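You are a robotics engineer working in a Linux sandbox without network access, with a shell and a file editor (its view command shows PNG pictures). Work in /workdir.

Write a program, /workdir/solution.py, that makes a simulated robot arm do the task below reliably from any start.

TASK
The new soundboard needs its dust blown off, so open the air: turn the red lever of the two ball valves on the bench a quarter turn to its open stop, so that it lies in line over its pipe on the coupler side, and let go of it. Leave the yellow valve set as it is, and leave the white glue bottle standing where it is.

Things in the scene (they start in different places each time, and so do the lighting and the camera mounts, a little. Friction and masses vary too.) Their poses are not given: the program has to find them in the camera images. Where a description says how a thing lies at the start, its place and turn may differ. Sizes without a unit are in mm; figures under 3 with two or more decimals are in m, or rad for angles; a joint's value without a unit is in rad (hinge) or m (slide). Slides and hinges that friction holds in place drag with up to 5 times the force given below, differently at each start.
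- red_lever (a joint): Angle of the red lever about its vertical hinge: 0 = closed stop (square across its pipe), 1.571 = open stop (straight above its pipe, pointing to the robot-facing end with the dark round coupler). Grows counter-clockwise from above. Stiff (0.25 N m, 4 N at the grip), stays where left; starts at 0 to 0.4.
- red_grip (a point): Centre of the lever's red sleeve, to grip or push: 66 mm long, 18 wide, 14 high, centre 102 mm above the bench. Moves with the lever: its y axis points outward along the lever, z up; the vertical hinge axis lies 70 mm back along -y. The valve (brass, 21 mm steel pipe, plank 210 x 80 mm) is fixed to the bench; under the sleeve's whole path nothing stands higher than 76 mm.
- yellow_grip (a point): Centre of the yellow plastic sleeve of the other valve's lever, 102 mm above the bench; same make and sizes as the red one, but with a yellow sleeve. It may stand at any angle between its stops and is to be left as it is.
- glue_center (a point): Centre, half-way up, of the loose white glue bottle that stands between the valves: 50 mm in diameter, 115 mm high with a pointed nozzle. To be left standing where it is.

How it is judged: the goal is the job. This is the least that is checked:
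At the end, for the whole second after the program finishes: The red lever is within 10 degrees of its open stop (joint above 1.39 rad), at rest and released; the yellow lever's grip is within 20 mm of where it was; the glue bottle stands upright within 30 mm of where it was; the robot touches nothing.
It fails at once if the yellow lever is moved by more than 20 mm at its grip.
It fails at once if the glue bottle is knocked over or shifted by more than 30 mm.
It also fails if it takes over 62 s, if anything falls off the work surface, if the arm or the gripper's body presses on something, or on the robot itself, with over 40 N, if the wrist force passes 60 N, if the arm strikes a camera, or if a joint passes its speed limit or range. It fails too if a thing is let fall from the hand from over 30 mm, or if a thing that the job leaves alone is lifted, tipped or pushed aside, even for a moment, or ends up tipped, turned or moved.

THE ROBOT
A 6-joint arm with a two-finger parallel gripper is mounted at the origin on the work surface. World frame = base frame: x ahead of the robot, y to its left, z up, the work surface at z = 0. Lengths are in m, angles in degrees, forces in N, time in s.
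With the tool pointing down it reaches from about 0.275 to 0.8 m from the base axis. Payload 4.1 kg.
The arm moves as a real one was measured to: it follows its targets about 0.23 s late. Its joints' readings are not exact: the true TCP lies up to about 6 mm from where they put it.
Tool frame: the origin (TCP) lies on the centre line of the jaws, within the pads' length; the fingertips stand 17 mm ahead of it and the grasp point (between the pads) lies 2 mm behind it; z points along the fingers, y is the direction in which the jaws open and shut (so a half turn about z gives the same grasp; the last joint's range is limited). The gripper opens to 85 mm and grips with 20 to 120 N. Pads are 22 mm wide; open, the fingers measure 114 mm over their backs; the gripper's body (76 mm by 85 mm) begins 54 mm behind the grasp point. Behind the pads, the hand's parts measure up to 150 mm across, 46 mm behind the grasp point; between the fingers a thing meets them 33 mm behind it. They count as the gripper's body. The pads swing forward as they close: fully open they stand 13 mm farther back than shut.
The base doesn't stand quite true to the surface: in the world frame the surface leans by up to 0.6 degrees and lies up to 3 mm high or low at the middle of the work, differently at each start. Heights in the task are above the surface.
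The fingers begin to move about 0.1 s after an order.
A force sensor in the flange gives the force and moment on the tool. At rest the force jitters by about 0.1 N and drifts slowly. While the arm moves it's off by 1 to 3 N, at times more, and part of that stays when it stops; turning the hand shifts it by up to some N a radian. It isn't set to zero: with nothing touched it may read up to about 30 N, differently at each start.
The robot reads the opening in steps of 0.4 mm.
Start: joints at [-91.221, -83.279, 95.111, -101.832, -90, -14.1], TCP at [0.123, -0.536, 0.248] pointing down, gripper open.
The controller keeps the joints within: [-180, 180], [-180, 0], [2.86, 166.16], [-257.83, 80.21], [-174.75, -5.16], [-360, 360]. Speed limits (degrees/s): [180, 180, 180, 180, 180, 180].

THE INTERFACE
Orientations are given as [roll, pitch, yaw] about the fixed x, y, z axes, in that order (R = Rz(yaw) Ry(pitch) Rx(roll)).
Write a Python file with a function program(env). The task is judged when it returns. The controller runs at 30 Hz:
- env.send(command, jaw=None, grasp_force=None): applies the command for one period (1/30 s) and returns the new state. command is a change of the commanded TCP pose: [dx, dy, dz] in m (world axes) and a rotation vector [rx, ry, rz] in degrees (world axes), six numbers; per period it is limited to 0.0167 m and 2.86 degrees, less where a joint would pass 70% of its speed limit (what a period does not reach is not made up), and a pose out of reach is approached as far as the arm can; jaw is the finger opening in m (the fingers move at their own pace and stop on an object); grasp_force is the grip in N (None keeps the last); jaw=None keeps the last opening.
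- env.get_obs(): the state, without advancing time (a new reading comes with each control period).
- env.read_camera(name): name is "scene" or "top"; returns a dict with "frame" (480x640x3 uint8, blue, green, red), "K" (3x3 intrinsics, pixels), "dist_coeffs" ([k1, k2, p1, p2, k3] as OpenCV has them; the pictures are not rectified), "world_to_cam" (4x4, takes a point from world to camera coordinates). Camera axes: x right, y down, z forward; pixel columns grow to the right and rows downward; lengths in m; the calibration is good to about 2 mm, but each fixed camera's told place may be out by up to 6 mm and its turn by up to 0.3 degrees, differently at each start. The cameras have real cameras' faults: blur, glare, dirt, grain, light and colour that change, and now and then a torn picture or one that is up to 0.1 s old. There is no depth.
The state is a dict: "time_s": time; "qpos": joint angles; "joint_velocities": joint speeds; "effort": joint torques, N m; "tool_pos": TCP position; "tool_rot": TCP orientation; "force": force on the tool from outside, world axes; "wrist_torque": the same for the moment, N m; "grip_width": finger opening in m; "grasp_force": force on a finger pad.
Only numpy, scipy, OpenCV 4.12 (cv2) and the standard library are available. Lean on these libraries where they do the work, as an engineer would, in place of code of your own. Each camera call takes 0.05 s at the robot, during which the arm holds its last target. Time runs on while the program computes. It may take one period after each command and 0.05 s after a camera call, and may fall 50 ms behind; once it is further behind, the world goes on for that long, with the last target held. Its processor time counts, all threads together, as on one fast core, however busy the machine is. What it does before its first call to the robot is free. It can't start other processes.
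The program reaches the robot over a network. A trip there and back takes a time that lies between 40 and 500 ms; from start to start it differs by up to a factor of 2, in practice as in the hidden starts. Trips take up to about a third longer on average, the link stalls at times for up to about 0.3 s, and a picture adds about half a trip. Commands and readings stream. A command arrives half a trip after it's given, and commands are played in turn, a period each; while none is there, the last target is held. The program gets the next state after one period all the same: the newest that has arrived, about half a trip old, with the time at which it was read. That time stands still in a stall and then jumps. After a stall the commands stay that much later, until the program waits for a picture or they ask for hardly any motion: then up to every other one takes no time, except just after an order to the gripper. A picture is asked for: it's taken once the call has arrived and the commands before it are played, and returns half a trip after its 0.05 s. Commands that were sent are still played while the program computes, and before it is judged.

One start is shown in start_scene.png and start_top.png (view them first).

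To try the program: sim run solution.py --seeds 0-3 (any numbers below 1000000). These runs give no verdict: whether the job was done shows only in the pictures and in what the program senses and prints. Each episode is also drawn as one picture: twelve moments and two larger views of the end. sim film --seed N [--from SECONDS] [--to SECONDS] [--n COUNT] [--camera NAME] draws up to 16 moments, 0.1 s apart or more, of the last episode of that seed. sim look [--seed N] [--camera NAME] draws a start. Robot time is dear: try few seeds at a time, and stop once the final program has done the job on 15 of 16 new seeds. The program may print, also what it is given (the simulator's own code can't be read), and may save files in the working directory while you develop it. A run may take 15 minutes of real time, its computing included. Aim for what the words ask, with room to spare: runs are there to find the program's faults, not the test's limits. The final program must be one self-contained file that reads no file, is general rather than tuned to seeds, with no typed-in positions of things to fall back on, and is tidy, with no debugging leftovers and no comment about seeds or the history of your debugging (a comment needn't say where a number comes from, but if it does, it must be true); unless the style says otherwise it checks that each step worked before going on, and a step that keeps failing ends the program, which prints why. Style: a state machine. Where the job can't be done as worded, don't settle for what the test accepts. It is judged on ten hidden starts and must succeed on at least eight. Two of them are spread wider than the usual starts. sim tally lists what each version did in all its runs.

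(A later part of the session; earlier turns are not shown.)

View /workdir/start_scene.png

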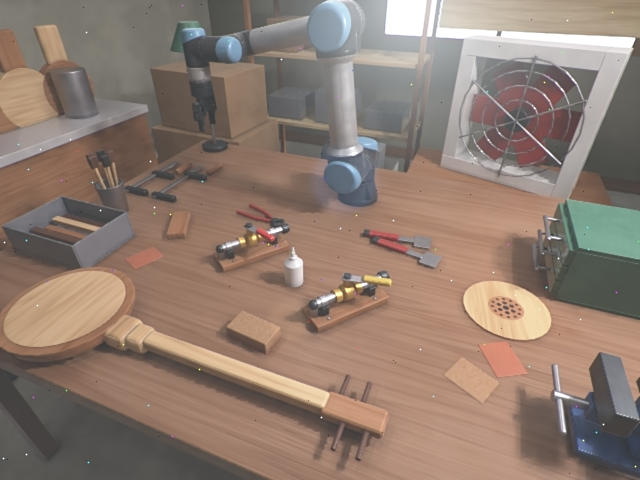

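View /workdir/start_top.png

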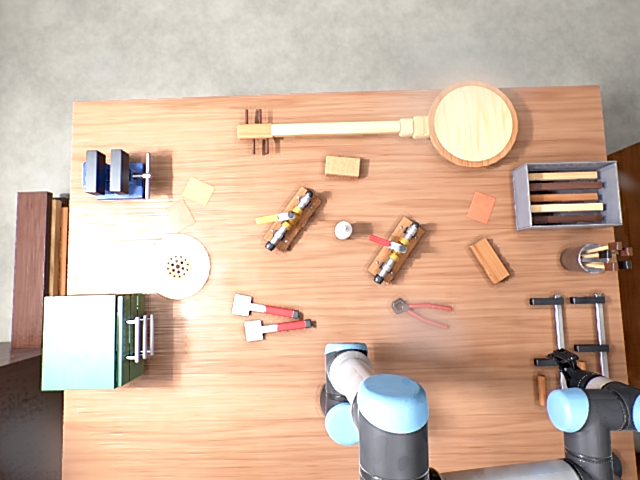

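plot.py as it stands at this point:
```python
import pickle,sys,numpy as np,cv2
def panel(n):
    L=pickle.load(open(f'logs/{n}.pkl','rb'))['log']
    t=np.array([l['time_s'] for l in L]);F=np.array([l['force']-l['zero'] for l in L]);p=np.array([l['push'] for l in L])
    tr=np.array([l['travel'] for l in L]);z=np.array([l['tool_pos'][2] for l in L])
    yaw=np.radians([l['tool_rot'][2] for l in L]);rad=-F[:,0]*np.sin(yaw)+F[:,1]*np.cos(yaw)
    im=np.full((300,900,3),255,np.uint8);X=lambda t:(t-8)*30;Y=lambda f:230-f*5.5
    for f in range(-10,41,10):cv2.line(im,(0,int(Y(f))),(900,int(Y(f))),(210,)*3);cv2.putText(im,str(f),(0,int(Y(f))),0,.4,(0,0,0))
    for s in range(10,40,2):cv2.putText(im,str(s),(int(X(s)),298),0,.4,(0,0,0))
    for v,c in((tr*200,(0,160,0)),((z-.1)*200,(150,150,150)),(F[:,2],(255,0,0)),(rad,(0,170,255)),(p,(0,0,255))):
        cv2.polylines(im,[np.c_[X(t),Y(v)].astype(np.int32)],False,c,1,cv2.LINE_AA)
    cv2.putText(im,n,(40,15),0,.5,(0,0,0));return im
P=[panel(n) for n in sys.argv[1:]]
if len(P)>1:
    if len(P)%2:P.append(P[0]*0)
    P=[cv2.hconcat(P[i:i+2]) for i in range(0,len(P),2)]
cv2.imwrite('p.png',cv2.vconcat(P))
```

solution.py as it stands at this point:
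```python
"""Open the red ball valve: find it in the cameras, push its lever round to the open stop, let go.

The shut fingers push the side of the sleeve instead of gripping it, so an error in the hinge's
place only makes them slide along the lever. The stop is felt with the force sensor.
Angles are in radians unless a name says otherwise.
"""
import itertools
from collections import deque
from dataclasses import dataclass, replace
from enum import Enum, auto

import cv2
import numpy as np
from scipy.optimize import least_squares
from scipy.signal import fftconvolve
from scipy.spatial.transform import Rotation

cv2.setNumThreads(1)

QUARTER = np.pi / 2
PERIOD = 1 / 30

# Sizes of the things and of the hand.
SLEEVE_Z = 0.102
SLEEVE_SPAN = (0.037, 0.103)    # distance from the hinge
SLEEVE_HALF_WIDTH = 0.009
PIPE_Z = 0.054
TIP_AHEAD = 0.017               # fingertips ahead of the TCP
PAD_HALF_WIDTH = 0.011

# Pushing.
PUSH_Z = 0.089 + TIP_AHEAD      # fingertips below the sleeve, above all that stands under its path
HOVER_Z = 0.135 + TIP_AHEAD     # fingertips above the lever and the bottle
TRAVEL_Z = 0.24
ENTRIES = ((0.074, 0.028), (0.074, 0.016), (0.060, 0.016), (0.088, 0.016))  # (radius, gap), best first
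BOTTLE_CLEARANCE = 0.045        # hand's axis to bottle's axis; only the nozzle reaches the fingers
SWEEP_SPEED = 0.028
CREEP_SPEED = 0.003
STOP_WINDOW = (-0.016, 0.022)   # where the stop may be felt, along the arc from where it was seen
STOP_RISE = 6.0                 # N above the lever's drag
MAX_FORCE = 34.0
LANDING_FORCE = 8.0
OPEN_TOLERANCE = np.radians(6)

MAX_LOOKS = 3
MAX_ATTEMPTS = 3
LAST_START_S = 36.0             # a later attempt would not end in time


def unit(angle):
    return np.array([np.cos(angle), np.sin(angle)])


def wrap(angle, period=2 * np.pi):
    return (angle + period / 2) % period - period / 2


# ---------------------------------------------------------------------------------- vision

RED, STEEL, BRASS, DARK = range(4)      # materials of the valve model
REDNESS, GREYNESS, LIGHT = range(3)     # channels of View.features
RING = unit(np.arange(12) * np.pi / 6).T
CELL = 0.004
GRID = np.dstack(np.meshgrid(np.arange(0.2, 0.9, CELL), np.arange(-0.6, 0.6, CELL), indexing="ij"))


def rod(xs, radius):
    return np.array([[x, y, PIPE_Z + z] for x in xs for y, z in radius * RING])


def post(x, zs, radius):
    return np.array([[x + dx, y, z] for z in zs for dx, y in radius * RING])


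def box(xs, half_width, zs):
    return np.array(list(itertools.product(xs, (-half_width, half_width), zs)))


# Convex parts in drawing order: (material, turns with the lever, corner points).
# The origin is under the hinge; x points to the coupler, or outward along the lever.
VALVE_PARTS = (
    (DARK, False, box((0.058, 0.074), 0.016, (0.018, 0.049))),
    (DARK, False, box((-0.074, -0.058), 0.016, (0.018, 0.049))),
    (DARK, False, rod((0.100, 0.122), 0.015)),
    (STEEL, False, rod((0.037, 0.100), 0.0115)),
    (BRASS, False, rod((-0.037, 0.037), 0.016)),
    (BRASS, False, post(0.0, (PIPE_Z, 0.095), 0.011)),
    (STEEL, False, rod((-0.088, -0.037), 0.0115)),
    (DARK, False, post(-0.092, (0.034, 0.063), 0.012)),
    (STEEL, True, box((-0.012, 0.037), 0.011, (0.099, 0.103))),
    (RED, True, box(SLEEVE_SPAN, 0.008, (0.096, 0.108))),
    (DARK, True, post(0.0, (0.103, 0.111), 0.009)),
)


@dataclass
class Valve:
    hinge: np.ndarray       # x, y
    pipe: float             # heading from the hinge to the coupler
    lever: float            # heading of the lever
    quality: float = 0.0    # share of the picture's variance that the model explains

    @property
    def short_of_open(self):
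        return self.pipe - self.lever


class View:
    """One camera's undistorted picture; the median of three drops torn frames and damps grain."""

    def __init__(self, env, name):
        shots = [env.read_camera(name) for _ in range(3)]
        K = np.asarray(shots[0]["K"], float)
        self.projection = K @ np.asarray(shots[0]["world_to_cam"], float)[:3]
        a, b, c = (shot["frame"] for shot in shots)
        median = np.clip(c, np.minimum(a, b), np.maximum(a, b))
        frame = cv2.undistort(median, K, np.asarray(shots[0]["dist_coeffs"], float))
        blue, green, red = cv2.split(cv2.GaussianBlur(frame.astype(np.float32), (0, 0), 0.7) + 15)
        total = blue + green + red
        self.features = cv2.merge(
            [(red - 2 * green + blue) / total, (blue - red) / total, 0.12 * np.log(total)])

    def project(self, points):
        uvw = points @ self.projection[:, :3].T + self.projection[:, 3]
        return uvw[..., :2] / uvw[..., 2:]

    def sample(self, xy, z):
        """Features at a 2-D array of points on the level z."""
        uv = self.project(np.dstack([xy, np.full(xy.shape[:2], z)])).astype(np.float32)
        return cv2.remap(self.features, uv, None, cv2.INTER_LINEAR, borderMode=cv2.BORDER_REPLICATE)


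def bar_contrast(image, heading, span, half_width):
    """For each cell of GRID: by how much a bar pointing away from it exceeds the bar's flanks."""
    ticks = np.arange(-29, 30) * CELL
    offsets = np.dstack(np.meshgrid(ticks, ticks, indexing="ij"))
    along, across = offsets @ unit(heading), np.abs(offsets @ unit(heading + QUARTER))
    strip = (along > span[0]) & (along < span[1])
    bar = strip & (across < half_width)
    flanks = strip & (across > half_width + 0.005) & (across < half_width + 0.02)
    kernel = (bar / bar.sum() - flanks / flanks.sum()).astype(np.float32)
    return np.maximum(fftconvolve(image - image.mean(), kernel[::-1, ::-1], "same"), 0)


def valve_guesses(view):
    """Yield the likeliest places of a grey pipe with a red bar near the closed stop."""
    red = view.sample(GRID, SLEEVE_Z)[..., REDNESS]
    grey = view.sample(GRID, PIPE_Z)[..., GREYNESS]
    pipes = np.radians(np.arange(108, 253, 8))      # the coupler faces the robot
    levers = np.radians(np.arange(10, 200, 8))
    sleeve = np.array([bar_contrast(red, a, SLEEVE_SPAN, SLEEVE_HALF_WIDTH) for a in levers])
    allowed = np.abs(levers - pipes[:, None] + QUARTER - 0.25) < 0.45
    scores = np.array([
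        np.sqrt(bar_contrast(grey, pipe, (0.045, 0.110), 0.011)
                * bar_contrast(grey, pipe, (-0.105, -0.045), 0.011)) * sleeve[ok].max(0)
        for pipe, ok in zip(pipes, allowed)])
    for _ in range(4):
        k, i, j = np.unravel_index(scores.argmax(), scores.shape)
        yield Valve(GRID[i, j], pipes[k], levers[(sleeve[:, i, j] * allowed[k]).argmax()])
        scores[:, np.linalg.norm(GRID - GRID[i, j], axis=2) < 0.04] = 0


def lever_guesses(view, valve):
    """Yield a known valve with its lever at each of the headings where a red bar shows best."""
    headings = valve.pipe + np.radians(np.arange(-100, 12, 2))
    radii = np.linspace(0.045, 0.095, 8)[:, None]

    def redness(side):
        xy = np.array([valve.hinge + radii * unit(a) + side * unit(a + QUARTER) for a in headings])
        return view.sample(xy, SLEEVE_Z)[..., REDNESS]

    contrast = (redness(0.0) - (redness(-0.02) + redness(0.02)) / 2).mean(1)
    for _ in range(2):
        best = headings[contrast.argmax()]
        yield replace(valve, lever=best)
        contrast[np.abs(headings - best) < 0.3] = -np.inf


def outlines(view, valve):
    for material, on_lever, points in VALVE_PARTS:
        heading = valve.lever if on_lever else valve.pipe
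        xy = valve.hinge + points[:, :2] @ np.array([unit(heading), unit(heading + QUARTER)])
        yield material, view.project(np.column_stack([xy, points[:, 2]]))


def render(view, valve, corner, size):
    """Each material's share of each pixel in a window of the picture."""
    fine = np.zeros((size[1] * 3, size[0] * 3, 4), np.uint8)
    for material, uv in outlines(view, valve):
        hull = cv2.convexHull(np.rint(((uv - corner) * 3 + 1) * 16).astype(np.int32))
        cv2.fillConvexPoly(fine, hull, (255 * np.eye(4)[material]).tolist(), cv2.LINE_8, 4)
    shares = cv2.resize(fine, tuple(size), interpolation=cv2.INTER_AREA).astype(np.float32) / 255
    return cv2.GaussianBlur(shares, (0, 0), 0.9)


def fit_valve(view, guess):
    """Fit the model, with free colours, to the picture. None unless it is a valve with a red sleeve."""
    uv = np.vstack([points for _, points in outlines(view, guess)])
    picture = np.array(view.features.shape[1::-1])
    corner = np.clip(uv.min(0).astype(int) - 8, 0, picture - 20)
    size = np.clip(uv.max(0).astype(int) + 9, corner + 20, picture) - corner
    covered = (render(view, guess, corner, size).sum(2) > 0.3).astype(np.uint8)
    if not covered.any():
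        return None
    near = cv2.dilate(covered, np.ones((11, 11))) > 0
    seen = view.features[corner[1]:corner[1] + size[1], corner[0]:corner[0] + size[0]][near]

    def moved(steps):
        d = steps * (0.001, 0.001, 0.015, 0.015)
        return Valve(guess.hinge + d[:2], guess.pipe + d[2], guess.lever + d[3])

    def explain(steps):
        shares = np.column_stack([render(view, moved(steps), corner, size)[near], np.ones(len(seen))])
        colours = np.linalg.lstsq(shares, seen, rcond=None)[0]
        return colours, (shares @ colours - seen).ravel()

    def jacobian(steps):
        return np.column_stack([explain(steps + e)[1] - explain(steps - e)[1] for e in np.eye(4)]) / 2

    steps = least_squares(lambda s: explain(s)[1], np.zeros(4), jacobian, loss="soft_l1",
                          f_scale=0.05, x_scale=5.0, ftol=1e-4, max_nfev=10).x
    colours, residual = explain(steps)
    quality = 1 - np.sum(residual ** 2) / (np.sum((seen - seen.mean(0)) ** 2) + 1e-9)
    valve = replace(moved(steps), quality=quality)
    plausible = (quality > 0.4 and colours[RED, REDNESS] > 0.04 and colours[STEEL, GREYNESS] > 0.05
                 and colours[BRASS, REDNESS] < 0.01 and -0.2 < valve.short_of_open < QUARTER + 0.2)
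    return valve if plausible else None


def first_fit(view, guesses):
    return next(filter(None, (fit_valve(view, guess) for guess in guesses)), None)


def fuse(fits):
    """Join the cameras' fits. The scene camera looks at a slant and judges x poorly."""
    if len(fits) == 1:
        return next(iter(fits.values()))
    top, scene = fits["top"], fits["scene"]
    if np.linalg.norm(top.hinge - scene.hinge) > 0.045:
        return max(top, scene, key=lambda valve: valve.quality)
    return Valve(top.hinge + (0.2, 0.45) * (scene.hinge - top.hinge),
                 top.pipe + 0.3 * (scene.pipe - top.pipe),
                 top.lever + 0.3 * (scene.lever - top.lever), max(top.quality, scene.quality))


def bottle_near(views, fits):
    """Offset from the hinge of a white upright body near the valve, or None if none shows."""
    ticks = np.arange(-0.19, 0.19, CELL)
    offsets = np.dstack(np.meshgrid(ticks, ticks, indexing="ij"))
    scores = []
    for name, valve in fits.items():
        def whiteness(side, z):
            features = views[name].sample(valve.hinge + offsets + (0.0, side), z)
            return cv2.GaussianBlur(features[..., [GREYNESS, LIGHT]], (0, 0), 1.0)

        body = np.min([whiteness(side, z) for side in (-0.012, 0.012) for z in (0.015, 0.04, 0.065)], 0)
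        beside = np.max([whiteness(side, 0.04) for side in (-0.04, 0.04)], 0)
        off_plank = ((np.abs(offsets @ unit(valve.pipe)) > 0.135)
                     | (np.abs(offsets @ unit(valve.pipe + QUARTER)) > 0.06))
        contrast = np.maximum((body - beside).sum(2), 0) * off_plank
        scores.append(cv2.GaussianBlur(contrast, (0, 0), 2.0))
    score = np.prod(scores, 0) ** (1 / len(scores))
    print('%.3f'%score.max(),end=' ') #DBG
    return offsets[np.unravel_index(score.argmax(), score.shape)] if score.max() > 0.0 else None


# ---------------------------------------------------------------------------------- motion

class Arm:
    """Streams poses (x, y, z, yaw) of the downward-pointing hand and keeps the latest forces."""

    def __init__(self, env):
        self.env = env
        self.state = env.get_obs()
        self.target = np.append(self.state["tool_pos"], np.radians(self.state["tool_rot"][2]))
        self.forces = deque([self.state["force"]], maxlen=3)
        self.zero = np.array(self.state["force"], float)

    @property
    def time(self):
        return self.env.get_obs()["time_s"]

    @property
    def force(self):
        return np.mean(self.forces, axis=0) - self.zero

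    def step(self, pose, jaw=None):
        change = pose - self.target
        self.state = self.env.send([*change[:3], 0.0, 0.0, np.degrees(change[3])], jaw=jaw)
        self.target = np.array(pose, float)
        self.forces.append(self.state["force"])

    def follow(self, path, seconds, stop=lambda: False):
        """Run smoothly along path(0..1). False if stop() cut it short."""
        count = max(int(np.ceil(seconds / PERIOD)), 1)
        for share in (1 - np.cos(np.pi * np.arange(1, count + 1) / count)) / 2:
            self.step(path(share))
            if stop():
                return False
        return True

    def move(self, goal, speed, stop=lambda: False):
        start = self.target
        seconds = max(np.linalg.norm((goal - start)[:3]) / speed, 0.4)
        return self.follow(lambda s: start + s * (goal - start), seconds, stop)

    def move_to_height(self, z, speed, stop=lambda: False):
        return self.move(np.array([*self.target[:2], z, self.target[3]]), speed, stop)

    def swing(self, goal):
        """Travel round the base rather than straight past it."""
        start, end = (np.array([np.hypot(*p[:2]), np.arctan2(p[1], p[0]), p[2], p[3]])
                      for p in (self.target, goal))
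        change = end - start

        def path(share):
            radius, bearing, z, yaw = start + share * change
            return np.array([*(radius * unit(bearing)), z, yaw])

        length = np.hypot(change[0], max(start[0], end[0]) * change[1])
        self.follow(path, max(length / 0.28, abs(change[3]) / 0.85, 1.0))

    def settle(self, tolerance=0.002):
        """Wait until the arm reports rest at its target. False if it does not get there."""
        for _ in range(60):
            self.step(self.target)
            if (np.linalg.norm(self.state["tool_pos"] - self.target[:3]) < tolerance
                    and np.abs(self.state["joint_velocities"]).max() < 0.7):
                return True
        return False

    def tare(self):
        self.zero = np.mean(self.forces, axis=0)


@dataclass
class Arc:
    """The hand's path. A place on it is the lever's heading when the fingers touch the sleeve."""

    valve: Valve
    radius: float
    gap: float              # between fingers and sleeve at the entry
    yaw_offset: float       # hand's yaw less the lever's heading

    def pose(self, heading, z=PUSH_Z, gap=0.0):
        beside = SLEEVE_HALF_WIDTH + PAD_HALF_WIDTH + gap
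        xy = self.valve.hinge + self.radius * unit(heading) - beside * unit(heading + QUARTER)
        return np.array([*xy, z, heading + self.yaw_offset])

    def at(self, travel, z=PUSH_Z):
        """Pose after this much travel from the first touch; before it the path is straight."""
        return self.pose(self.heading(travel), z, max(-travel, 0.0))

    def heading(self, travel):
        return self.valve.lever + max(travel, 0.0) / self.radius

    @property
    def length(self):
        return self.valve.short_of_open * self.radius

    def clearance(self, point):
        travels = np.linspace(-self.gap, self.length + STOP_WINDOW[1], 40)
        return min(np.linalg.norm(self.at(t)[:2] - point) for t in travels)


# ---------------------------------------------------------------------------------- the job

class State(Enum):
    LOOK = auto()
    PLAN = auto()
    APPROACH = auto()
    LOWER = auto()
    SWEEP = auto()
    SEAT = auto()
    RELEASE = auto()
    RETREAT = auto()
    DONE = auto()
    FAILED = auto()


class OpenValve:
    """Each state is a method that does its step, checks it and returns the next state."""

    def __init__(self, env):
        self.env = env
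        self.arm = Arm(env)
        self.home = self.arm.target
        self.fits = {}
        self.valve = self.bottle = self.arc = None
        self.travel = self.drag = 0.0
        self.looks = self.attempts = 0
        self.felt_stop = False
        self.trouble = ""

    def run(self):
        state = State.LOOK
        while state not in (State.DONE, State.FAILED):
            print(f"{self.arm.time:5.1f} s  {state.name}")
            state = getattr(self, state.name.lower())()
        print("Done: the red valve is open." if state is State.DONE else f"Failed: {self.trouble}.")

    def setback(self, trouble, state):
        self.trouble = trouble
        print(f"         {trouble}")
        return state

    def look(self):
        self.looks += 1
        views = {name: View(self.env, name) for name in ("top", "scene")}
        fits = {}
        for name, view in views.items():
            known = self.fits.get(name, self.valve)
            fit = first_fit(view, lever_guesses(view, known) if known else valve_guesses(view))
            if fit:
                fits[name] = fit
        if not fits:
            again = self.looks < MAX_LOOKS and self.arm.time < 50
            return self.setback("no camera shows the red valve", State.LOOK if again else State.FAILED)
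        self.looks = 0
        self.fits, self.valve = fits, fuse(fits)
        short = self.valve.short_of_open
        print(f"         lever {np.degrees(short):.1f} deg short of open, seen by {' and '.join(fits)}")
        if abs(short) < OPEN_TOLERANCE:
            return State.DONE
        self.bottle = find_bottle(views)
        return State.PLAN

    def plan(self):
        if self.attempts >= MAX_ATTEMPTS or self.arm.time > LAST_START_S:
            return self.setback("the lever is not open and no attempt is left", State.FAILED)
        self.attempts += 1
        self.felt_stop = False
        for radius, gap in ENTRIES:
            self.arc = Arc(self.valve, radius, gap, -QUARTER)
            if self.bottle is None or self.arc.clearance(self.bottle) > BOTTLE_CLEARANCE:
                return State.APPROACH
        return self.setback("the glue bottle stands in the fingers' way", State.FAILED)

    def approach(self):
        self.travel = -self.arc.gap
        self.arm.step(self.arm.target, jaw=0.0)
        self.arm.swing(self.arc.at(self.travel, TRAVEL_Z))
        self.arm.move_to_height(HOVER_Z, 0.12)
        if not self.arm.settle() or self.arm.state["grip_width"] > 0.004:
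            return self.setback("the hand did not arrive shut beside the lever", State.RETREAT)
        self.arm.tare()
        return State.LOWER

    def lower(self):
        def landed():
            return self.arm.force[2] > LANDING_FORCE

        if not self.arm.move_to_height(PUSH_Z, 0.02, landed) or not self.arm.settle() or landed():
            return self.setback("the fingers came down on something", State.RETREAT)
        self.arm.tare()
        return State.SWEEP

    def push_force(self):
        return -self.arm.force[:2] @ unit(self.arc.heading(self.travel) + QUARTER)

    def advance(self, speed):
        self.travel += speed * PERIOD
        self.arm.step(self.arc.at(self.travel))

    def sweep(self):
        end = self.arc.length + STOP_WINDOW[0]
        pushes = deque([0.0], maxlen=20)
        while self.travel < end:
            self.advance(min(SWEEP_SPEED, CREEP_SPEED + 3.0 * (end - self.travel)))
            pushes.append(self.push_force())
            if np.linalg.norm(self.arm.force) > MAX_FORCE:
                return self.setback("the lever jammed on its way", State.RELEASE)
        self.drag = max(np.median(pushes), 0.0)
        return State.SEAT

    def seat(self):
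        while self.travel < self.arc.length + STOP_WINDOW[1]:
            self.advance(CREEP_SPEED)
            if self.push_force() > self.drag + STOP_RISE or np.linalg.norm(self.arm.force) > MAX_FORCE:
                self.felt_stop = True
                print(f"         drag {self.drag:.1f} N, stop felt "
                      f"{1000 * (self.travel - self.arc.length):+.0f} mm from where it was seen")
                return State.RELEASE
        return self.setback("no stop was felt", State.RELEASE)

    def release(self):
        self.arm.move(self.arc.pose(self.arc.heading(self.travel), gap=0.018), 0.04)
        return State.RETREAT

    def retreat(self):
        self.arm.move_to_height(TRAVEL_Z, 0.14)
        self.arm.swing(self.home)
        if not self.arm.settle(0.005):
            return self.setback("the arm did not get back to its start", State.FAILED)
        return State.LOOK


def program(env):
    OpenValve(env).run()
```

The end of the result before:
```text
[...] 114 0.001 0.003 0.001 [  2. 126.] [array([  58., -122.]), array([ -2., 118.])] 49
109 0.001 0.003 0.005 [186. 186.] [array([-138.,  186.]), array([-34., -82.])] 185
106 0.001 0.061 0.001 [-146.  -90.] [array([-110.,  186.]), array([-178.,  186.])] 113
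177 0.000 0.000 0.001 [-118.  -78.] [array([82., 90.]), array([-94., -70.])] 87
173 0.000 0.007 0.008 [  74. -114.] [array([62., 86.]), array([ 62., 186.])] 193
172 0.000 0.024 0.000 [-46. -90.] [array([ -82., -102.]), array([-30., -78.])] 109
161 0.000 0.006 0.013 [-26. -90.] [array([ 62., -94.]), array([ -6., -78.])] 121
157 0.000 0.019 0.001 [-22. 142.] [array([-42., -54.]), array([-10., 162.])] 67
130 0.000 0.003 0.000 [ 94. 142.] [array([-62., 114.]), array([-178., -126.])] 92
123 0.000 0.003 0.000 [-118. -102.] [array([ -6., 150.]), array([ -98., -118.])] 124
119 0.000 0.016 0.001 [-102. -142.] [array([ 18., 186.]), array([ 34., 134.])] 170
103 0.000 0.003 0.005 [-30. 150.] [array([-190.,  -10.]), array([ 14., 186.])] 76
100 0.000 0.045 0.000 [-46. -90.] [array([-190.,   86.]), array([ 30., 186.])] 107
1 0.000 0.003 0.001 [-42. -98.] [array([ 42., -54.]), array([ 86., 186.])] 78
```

```bash
cd /workdir; python3 - <<'E'
s=open('solution.py').read()
def rep(a,b):
    global s
    assert s.count(a)==1,a
    s=s.replace(a,b)
def span(a,b,new):
    global s
    i=s.index(a);j=s.index(b,i);s=s[:i]+new+s[j:]
rep("    print('%.3f'%score.max(),end=' ') #DBG\n","")
rep("score.max() > 0.0 else","score.max() > 0.035 else")
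span("ENTRIES =","OPEN_TOLERANCE",'''PUSH_RADII = (0.078, 0.068)     # best first; the other keeps farther from a near bottle
SPARE_GAPS = (0.016, 0.004)     # room beside the sleeve at the entry, beyond the position error
BOTTLE_ROOM = (0.036, 0.065)    # least and ample distance from the hand's axis to the bottle's
POSITION_ERROR = (0.015, 0.014)         # allowed for in x and y, cameras and arm together
SCENE_ONLY_ERROR = (0.028, 0.015)
OVERTRAVEL = 0.008              # beyond the position error, before giving up on the stop
SWEEP_SPEED = 0.028
CREEP_SPEED = 0.002             # the stop is stiff and its force is reported late
STOP_HINT = 3.0                 # N above the lever's drag at which the hand halts
STOP_PROOF = 6.0                # N above the drag that must remain after the halt
MAX_FORCE = 40.0
LANDING_FORCE = 8.0
''')
rep("LAST_START_S = 36.0             # a later attempt would not end in time","LAST_START_S = 24.0             # a later attempt might not end in time\nLAST_LOOK_S = 52.0")
rep("self.arm.time < 50","self.arm.time < LAST_LOOK_S")
rep("maxlen=3)","maxlen=2)")
rep('''        self.zero = np.array(self.state["force"], float)
''','''        self.zero = np.array(self.state["force"], float)
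        self.fresh = True   # False while the link stalls
''')
rep('''        self.state = self.env.send([*change[:3], 0.0, 0.0, np.degrees(change[3])], jaw=jaw)
''','''        read_at = self.state["time_s"]
        self.state = self.env.send([*change[:3], 0.0, 0.0, np.degrees(change[3])], jaw=jaw)
        self.fresh = self.state["time_s"] > read_at
''')
rep('''    def settle(self,''','''    def hold(self, seconds):
        for _ in range(round(seconds / PERIOD)):
            self.step(self.target)

    def settle(self,''')
span("@dataclass\nclass Arc","# ------",'''@dataclass
class Arc:
    """The hand's path: straight up to the sleeve, then round the hinge, turning with the lever."""

    valve: Valve
    radius: float
    gap: float              # between fingers and sleeve at the entry
    doubt: float            # how far along the path the stop may be from where it was seen

    def heading(self, travel):
        """The lever's heading after this much travel from the first touch."""
        return self.valve.lever + max(travel, 0.0) / self.radius

    def pose(self, travel, z=PUSH_Z, back=0.0):
        heading = self.heading(travel)
        beside = SLEEVE_HALF_WIDTH + PAD_HALF_WIDTH + max(-travel, 0.0) + back
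        xy = self.valve.hinge + self.radius * unit(heading) - beside * unit(heading + QUARTER)
        return np.array([*xy, z, heading - QUARTER])

    @property
    def length(self):
        return self.valve.short_of_open * self.radius

    def clearance(self, point):
        if point is None:
            return np.inf
        travels = np.linspace(-self.gap, self.length + self.doubt, 40)
        return min(np.linalg.norm(self.pose(travel)[:2] - point) for travel in travels)


''')
rep('''        self.travel = self.drag = 0.0
''','''        self.travel = self.extra_gap = 0.0
        self.pushes = deque(maxlen=40)
''')
rep("        self.felt_stop = False\n        self.trouble","        self.trouble")
rep("        self.bottle = find_bottle(views)\n","        offset = bottle_near(views, fits)\n        self.bottle = None if offset is None else self.valve.hinge + offset\n")
span("        self.felt_stop = False","    def retreat",'''        error = np.array(POSITION_ERROR if "top" in self.fits else SCENE_ONLY_ERROR)
        at_entry, at_stop = (np.linalg.norm(error * unit(heading + QUARTER))
                             for heading in (self.valve.lever, self.valve.pipe))
        arcs = [Arc(self.valve, radius, at_entry + spare + self.extra_gap, at_stop)
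                for radius in PUSH_RADII for spare in SPARE_GAPS]
        self.arc = max(arcs, key=lambda arc: min(arc.clearance(self.bottle), BOTTLE_ROOM[1]))
        if self.arc.clearance(self.bottle) < BOTTLE_ROOM[0]:
            return self.setback("the glue bottle stands in the fingers' way", State.FAILED)
        return State.APPROACH

    def approach(self):
        self.travel = -self.arc.gap
        self.arm.step(self.arm.target, jaw=0.0)
        self.arm.swing(self.arc.pose(self.travel, TRAVEL_Z))
        self.arm.move_to_height(HOVER_Z, 0.12)
        if not self.arm.settle() or self.arm.state["grip_width"] > 0.004:
            return self.setback("the hand did not arrive shut beside the lever", State.RETREAT)
        self.arm.tare()
        return State.LOWER

    def lower(self):
        def landed():
            return self.arm.force[2] > LANDING_FORCE

        if not self.arm.move_to_height(PUSH_Z, 0.02, landed) or not self.arm.settle() or landed():
            self.extra_gap += 0.01
            return self.setback("the fingers came down on something", State.RETREAT)
        self.arm.tare()
        return State.SWEEP

    def push_force(self):
        return -self.arm.force[:2] @ unit(self.arc.heading(self.travel) + QUARTER)

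    def overloaded(self):
        return np.linalg.norm(self.arm.force) > MAX_FORCE

    def advance(self, speed):
        self.travel += speed * PERIOD
        self.arm.step(self.arc.pose(self.travel))
        self.pushes.append(self.push_force())

    def sweep(self):
        """Turn the lever briskly as far as the stop cannot yet be."""
        end = self.arc.length - self.arc.doubt
        self.pushes.extend([0.0] * self.pushes.maxlen)
        while self.travel < end:
            self.advance(min(SWEEP_SPEED, CREEP_SPEED + 3.0 * (end - self.travel)))
            if self.overloaded():
                return self.setback("the lever jammed on its way", State.RELEASE)
        return State.SEAT

    def seat(self):
        """Creep on until the push rises above the lever's drag and stays up with the hand halted."""
        least_drag = 0.0
        while self.travel < self.arc.length + self.arc.doubt + OVERTRAVEL:
            self.advance(CREEP_SPEED if self.arm.fresh else 0.0)
            drag = max(np.median(list(self.pushes)[:25]), least_drag)
            if self.overloaded():
                return self.setback("the force grew too high near the stop", State.RELEASE)
            if self.push_force() > drag + STOP_HINT:
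                self.arm.hold(0.8)
                if self.push_force() > drag + STOP_PROOF:
                    print(f"         drag {drag:.1f} N, stop felt with {self.push_force():.1f} N, "
                          f"{1000 * (self.travel - self.arc.length):+.0f} mm from where it was seen")
                    return State.RELEASE
                least_drag = max(drag + 1.0, self.push_force())
        return self.setback("no stop was felt", State.RELEASE)

    def release(self):
        self.arm.move(self.arc.pose(self.travel, back=0.015), 0.04)
        if not self.arm.settle() or self.push_force() > LANDING_FORCE:
            return self.setback("the fingers did not come free of the lever", State.RETREAT)
        return State.RETREAT

''')
open('solution.py','w').write(s)
E
cat solution.py wrap.py > dev.py; rm logs/*; sim run dev.py --seeds 11,0,4,7 2>&1 | grep -v -e PLAN -e APPROACH;  python3 plot.py $(ls -tr logs|cut -c1-8)
```

View /workdir/p.png

```text
seed 11: ran (36.5 s, 0.72 s of it while the program computed)
  peaks (forces smoothed over 0.04 s; joint_speed as a share of its limit): {'wrist_N': 35.32, 'joint_speed': 0.25}
  printed:
      0.0 s  LOOK
             lever 75.6 deg short of open, seen by scene
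      9.1 s  LOWER
     11.9 s  SWEEP
     17.0 s  SEAT
             drag 16.8 N, stop felt with 30.8 N, -2 mm from where it was seen
     25.5 s  RELEASE
     26.6 s  RETREAT
     32.4 s  LOOK
             lever 1.3 deg short of open, seen by scene
    Done: the red valve is open.
    log e0565203
seed 0: ran (40.75 s, 0.53 s of it while the program computed)
  peaks (forces smoothed over 0.04 s; joint_speed as a share of its limit): {'wrist_N': 25.19, 'joint_speed': 0.24}
  printed:
      0.0 s  LOOK
             lever 67.5 deg short of open, seen by top and scene
     10.3 s  LOWER
     13.1 s  SWEEP
     17.6 s  SEAT
             drag 0.0 N, stop felt with 12.6 N, +6 mm from where it was seen
     28.7 s  RELEASE
     29.9 s  RETREAT
     35.7 s  LOOK
             lever -2.6 deg short of open, seen by top and scene
    Done: the red valve is open.
    log fd02a259
seed 4: ran (36.74 s, 0.4 s of it while the program computed)
  peaks (forces smoothed over 0.04 s; joint_speed as a share of its limit): {'wrist_N': 31.05, 'joint_speed': 0.21}
  printed:
      0.0 s  LOOK
             lever 77.2 deg short of open, seen by top and scene
      9.5 s  LOWER
     12.3 s  SWEEP
     17.2 s  SEAT
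             drag 17.3 N, stop felt with 31.1 N, -2 mm from where it was seen
     25.1 s  RELEASE
     26.2 s  RETREAT
     32.1 s  LOOK
             lever -0.4 deg short of open, seen by top and scene
    Done: the red valve is open.
    log fa06ddf6
seed 7: ran (36.29 s, 0.19 s of it while the program computed)
  peaks (forces smoothed over 0.04 s; joint_speed as a share of its limit): {'wrist_N': 25.63, 'joint_speed': 0.31}
  printed:
      0.0 s  LOOK
             lever 77.7 deg short of open, seen by top and scene
      6.8 s  LOWER
      9.6 s  SWEEP
     14.6 s  SEAT
             drag 5.0 N, stop felt with 18.6 N, +6 mm from where it was seen
     25.3 s  RELEASE
     26.4 s  RETREAT
     31.6 s  LOOK
             lever -1.0 deg short of open, seen by top and scene
    Done: the red valve is open.
    log 84893992
seed 0 drawn, picture: /workdir/pics/film_17_0.png
seed 4 drawn, picture: /workdir/pics/film_17_4.png
seed 7 drawn, picture: /workdir/pics/film_17_7.png
seed 11 drawn, picture: /workdir/pics/film_17_11.png
4 run
```

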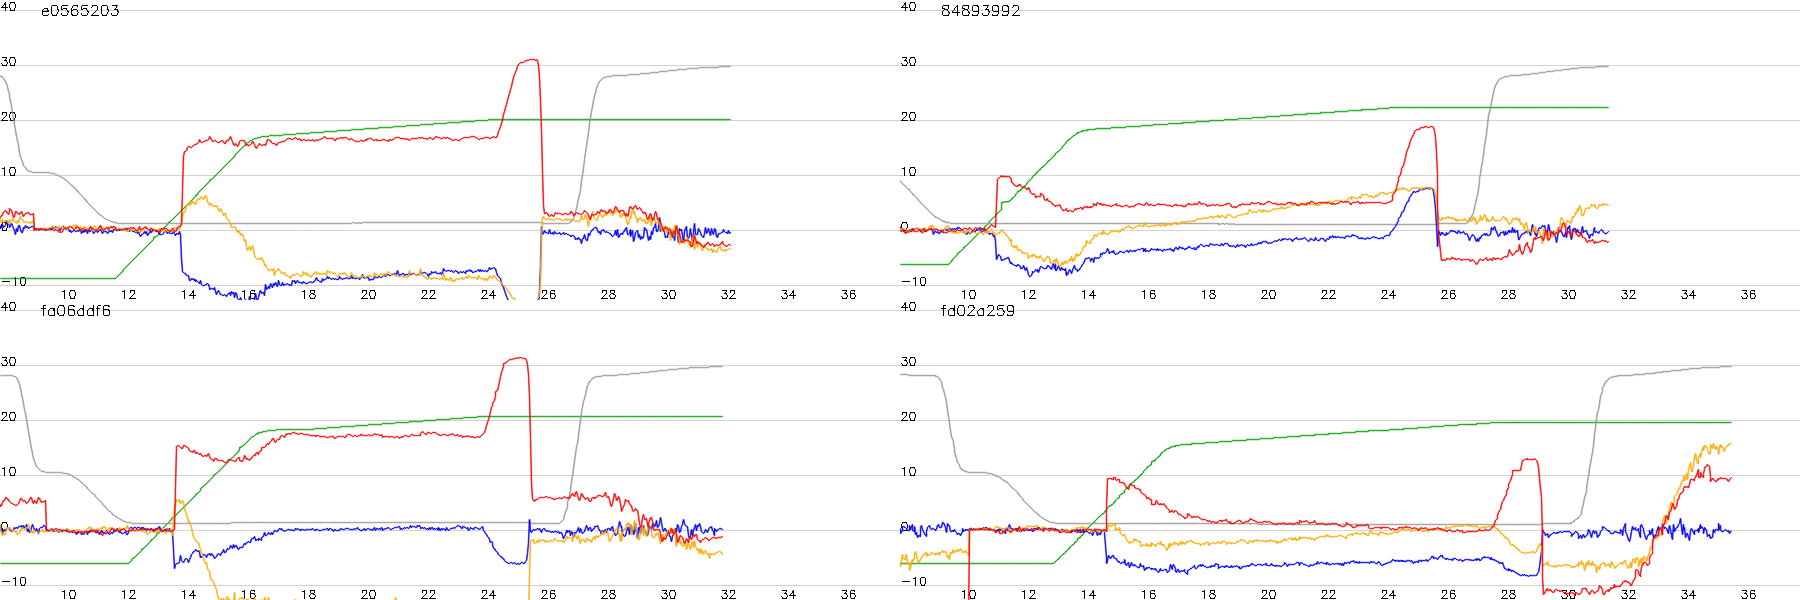

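```bash
cd /workdir; python3 -c "
import pickle,glob,numpy as np
from scipy.spatial.transform import Rotation as R
np.set_printoptions(precision=1,suppress=True,linewidth=200)
for f in glob.glob('logs/*'):
  L=pickle.load(open(f,'rb'))['log'];print(f)
  for l in [L[0],L[60],L[170],L[220],L[-170],L[-130],L[-70],L[-1]]:
    print(round(l['time_s'],1),round(l['tool_rot'][2]),l['force'],R.from_euler('xyz',l['tool_rot'],degrees=True).inv().apply(l['force']))
"
```

View /workdir/pics/film_17_11.png

```text
logs/fd02a259.pkl
3.8 -77 [  3.1   5.9 -10. ] [-5.1 -4.3 10. ]
5.8 -57 [-0.6  4.7 -9.6] [-4.2 -2.   9.6]
9.4 27 [-10.   -5.7  -8.6] [-11.5   0.4   8.6]
11.2 28 [-10.7  -5.7 -10.1] [-12.1   0.1  10.1]
30.1 99 [ -1.6 -15.8 -10. ] [-15.4  -4.1  10. ]
31.4 99 [ -1.9 -16.5  -9.1] [-15.9  -4.6   9.1]
33.4 22 [-10.4  -5.   -9.6] [-11.5   0.6   9.6]
35.7 -77 [ 3.5  6.4 -9.9] [-5.4 -4.8  9.9]
logs/fa06ddf6.pkl
3.2 -77 [-7.4 -0.6 -2.1] [-1.1  7.4  2.1]
5.2 -67 [-6.9 -1.1 -1.8] [-1.7  6.8  1.8]
8.8 -22 [-3.  -2.1 -1.8] [-2.   3.   1.8]
10.5 -22 [-2.9 -2.8 -1.9] [-1.6  3.7  1.9]
26.4 54 [ 2.6  1.  -2.5] [2.3 1.5 2.5]
27.8 54 [ 2.4  1.2 -1.9] [2.3 1.2 1.9]
29.8 -10 [ 0.5 -4.3 -0.8] [1.2 4.2 0.8]
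32.1 -77 [-7.1 -0.9 -1.9] [-0.8  7.1  1.9]
logs/84893992.pkl
3.2 -77 [ 1.7 -5.4  0.4] [ 5.7 -0.5 -0.4]
5.2 -10 [-1.6 -5.   1. ] [-0.7  5.2 -1. ]
8.8 8 [-3.3 -4.   0.7] [-3.8  3.5 -0.7]
10.5 8 [-3.3 -4.   1.1] [-3.8  3.5 -1.1]
26.0 89 [-5.7 -9.1  1. ] [-9.1 -5.7 -1. ]
27.3 89 [-5.3 -9.  -0.5] [-9.  -5.2  0.5]
29.3 35 [-4.6 -4.4  1.4] [-6.3  1.  -1.4]
31.6 -77 [ 1.7 -5.8  0.7] [ 6.  -0.4 -0.7]
logs/e0565203.pkl
3.1 -77 [-4.7  2.9 -3.8] [-3.8  3.9  3.8]
5.1 -60 [-6.2  2.6 -3.1] [-5.4  4.1  3.1]
8.7 -8 [-1.9  4.6 -4.1] [-2.5 -4.3  4.1]
10.4 -8 [-1.7  5.  -3.3] [-2.4 -4.7  3.3]
26.7 66 [-2.1  7.7 -3.7] [ 6.3 -5.   3.7]
28.1 66 [-2.5  8.6 -3. ] [ 6.8 -5.7  3. ]
30.1 -1 [-0.9  4.2 -2.7] [-1.  -4.2  2.7]
32.4 -77 [-4.5  2.5 -3.4] [-3.5  3.8  3.4]
```

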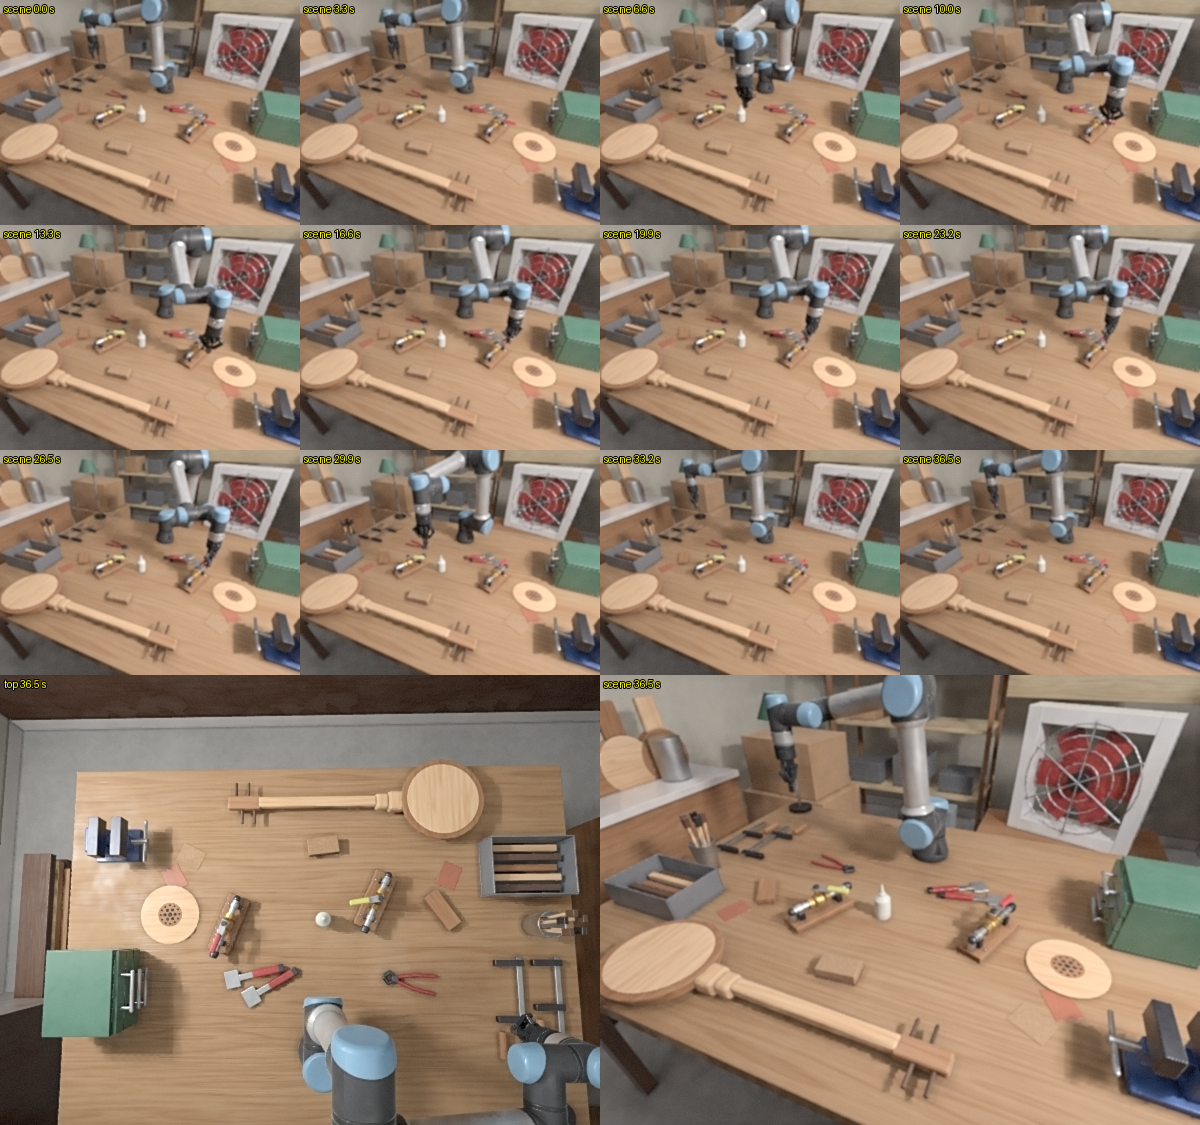

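```bash
cd /workdir; sim film --seed 4 --from 13.6 --to 24 --n 2; python3 - <<'E'
s=open('solution.py').read()
def rep(a,b):
    global s
    assert s.count(a)==1,a
    s=s.replace(a,b)
rep('''stays up with the hand halted."""
        least_drag = 0.0''','''stays up with the hand halted.

        The sensor's zero shifts as the hand turns, so the drag is read from the last second's pushes.
        """
        least_drag = -np.inf''')
rep('''                    print(f"         drag {drag:.1f} N, stop felt with {self.push_force():.1f} N, "''','''                    print(f"         stop felt with {self.push_force() - drag:.0f} N, "''')
rep('''        self.arm.move(self.arc.pose(self.travel, back=0.015), 0.04)
        if not self.arm.settle() or self.push_force() > LANDING_FORCE:''','''        pressed = self.push_force()
        self.arm.move(self.arc.pose(self.travel, back=0.015), 0.04)
        if not self.arm.settle() or self.push_force() > pressed - STOP_HINT:''')
rep('"the fingers did not come free of the lever"','"the force did not drop on backing off"')
rep("MAX_FORCE = 40.0","MAX_FORCE = 45.0")
open('solution.py','w').write(s)
E
f=$(ls -t pics/*|head -1); python3 -c "
import cv2;a=cv2.imread('$f');print(a.shape)"; cp $f z.png
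```

View /workdir/z.png

```text
picture: /workdir/pics/part_1_4.png
(450, 1200, 3)
```

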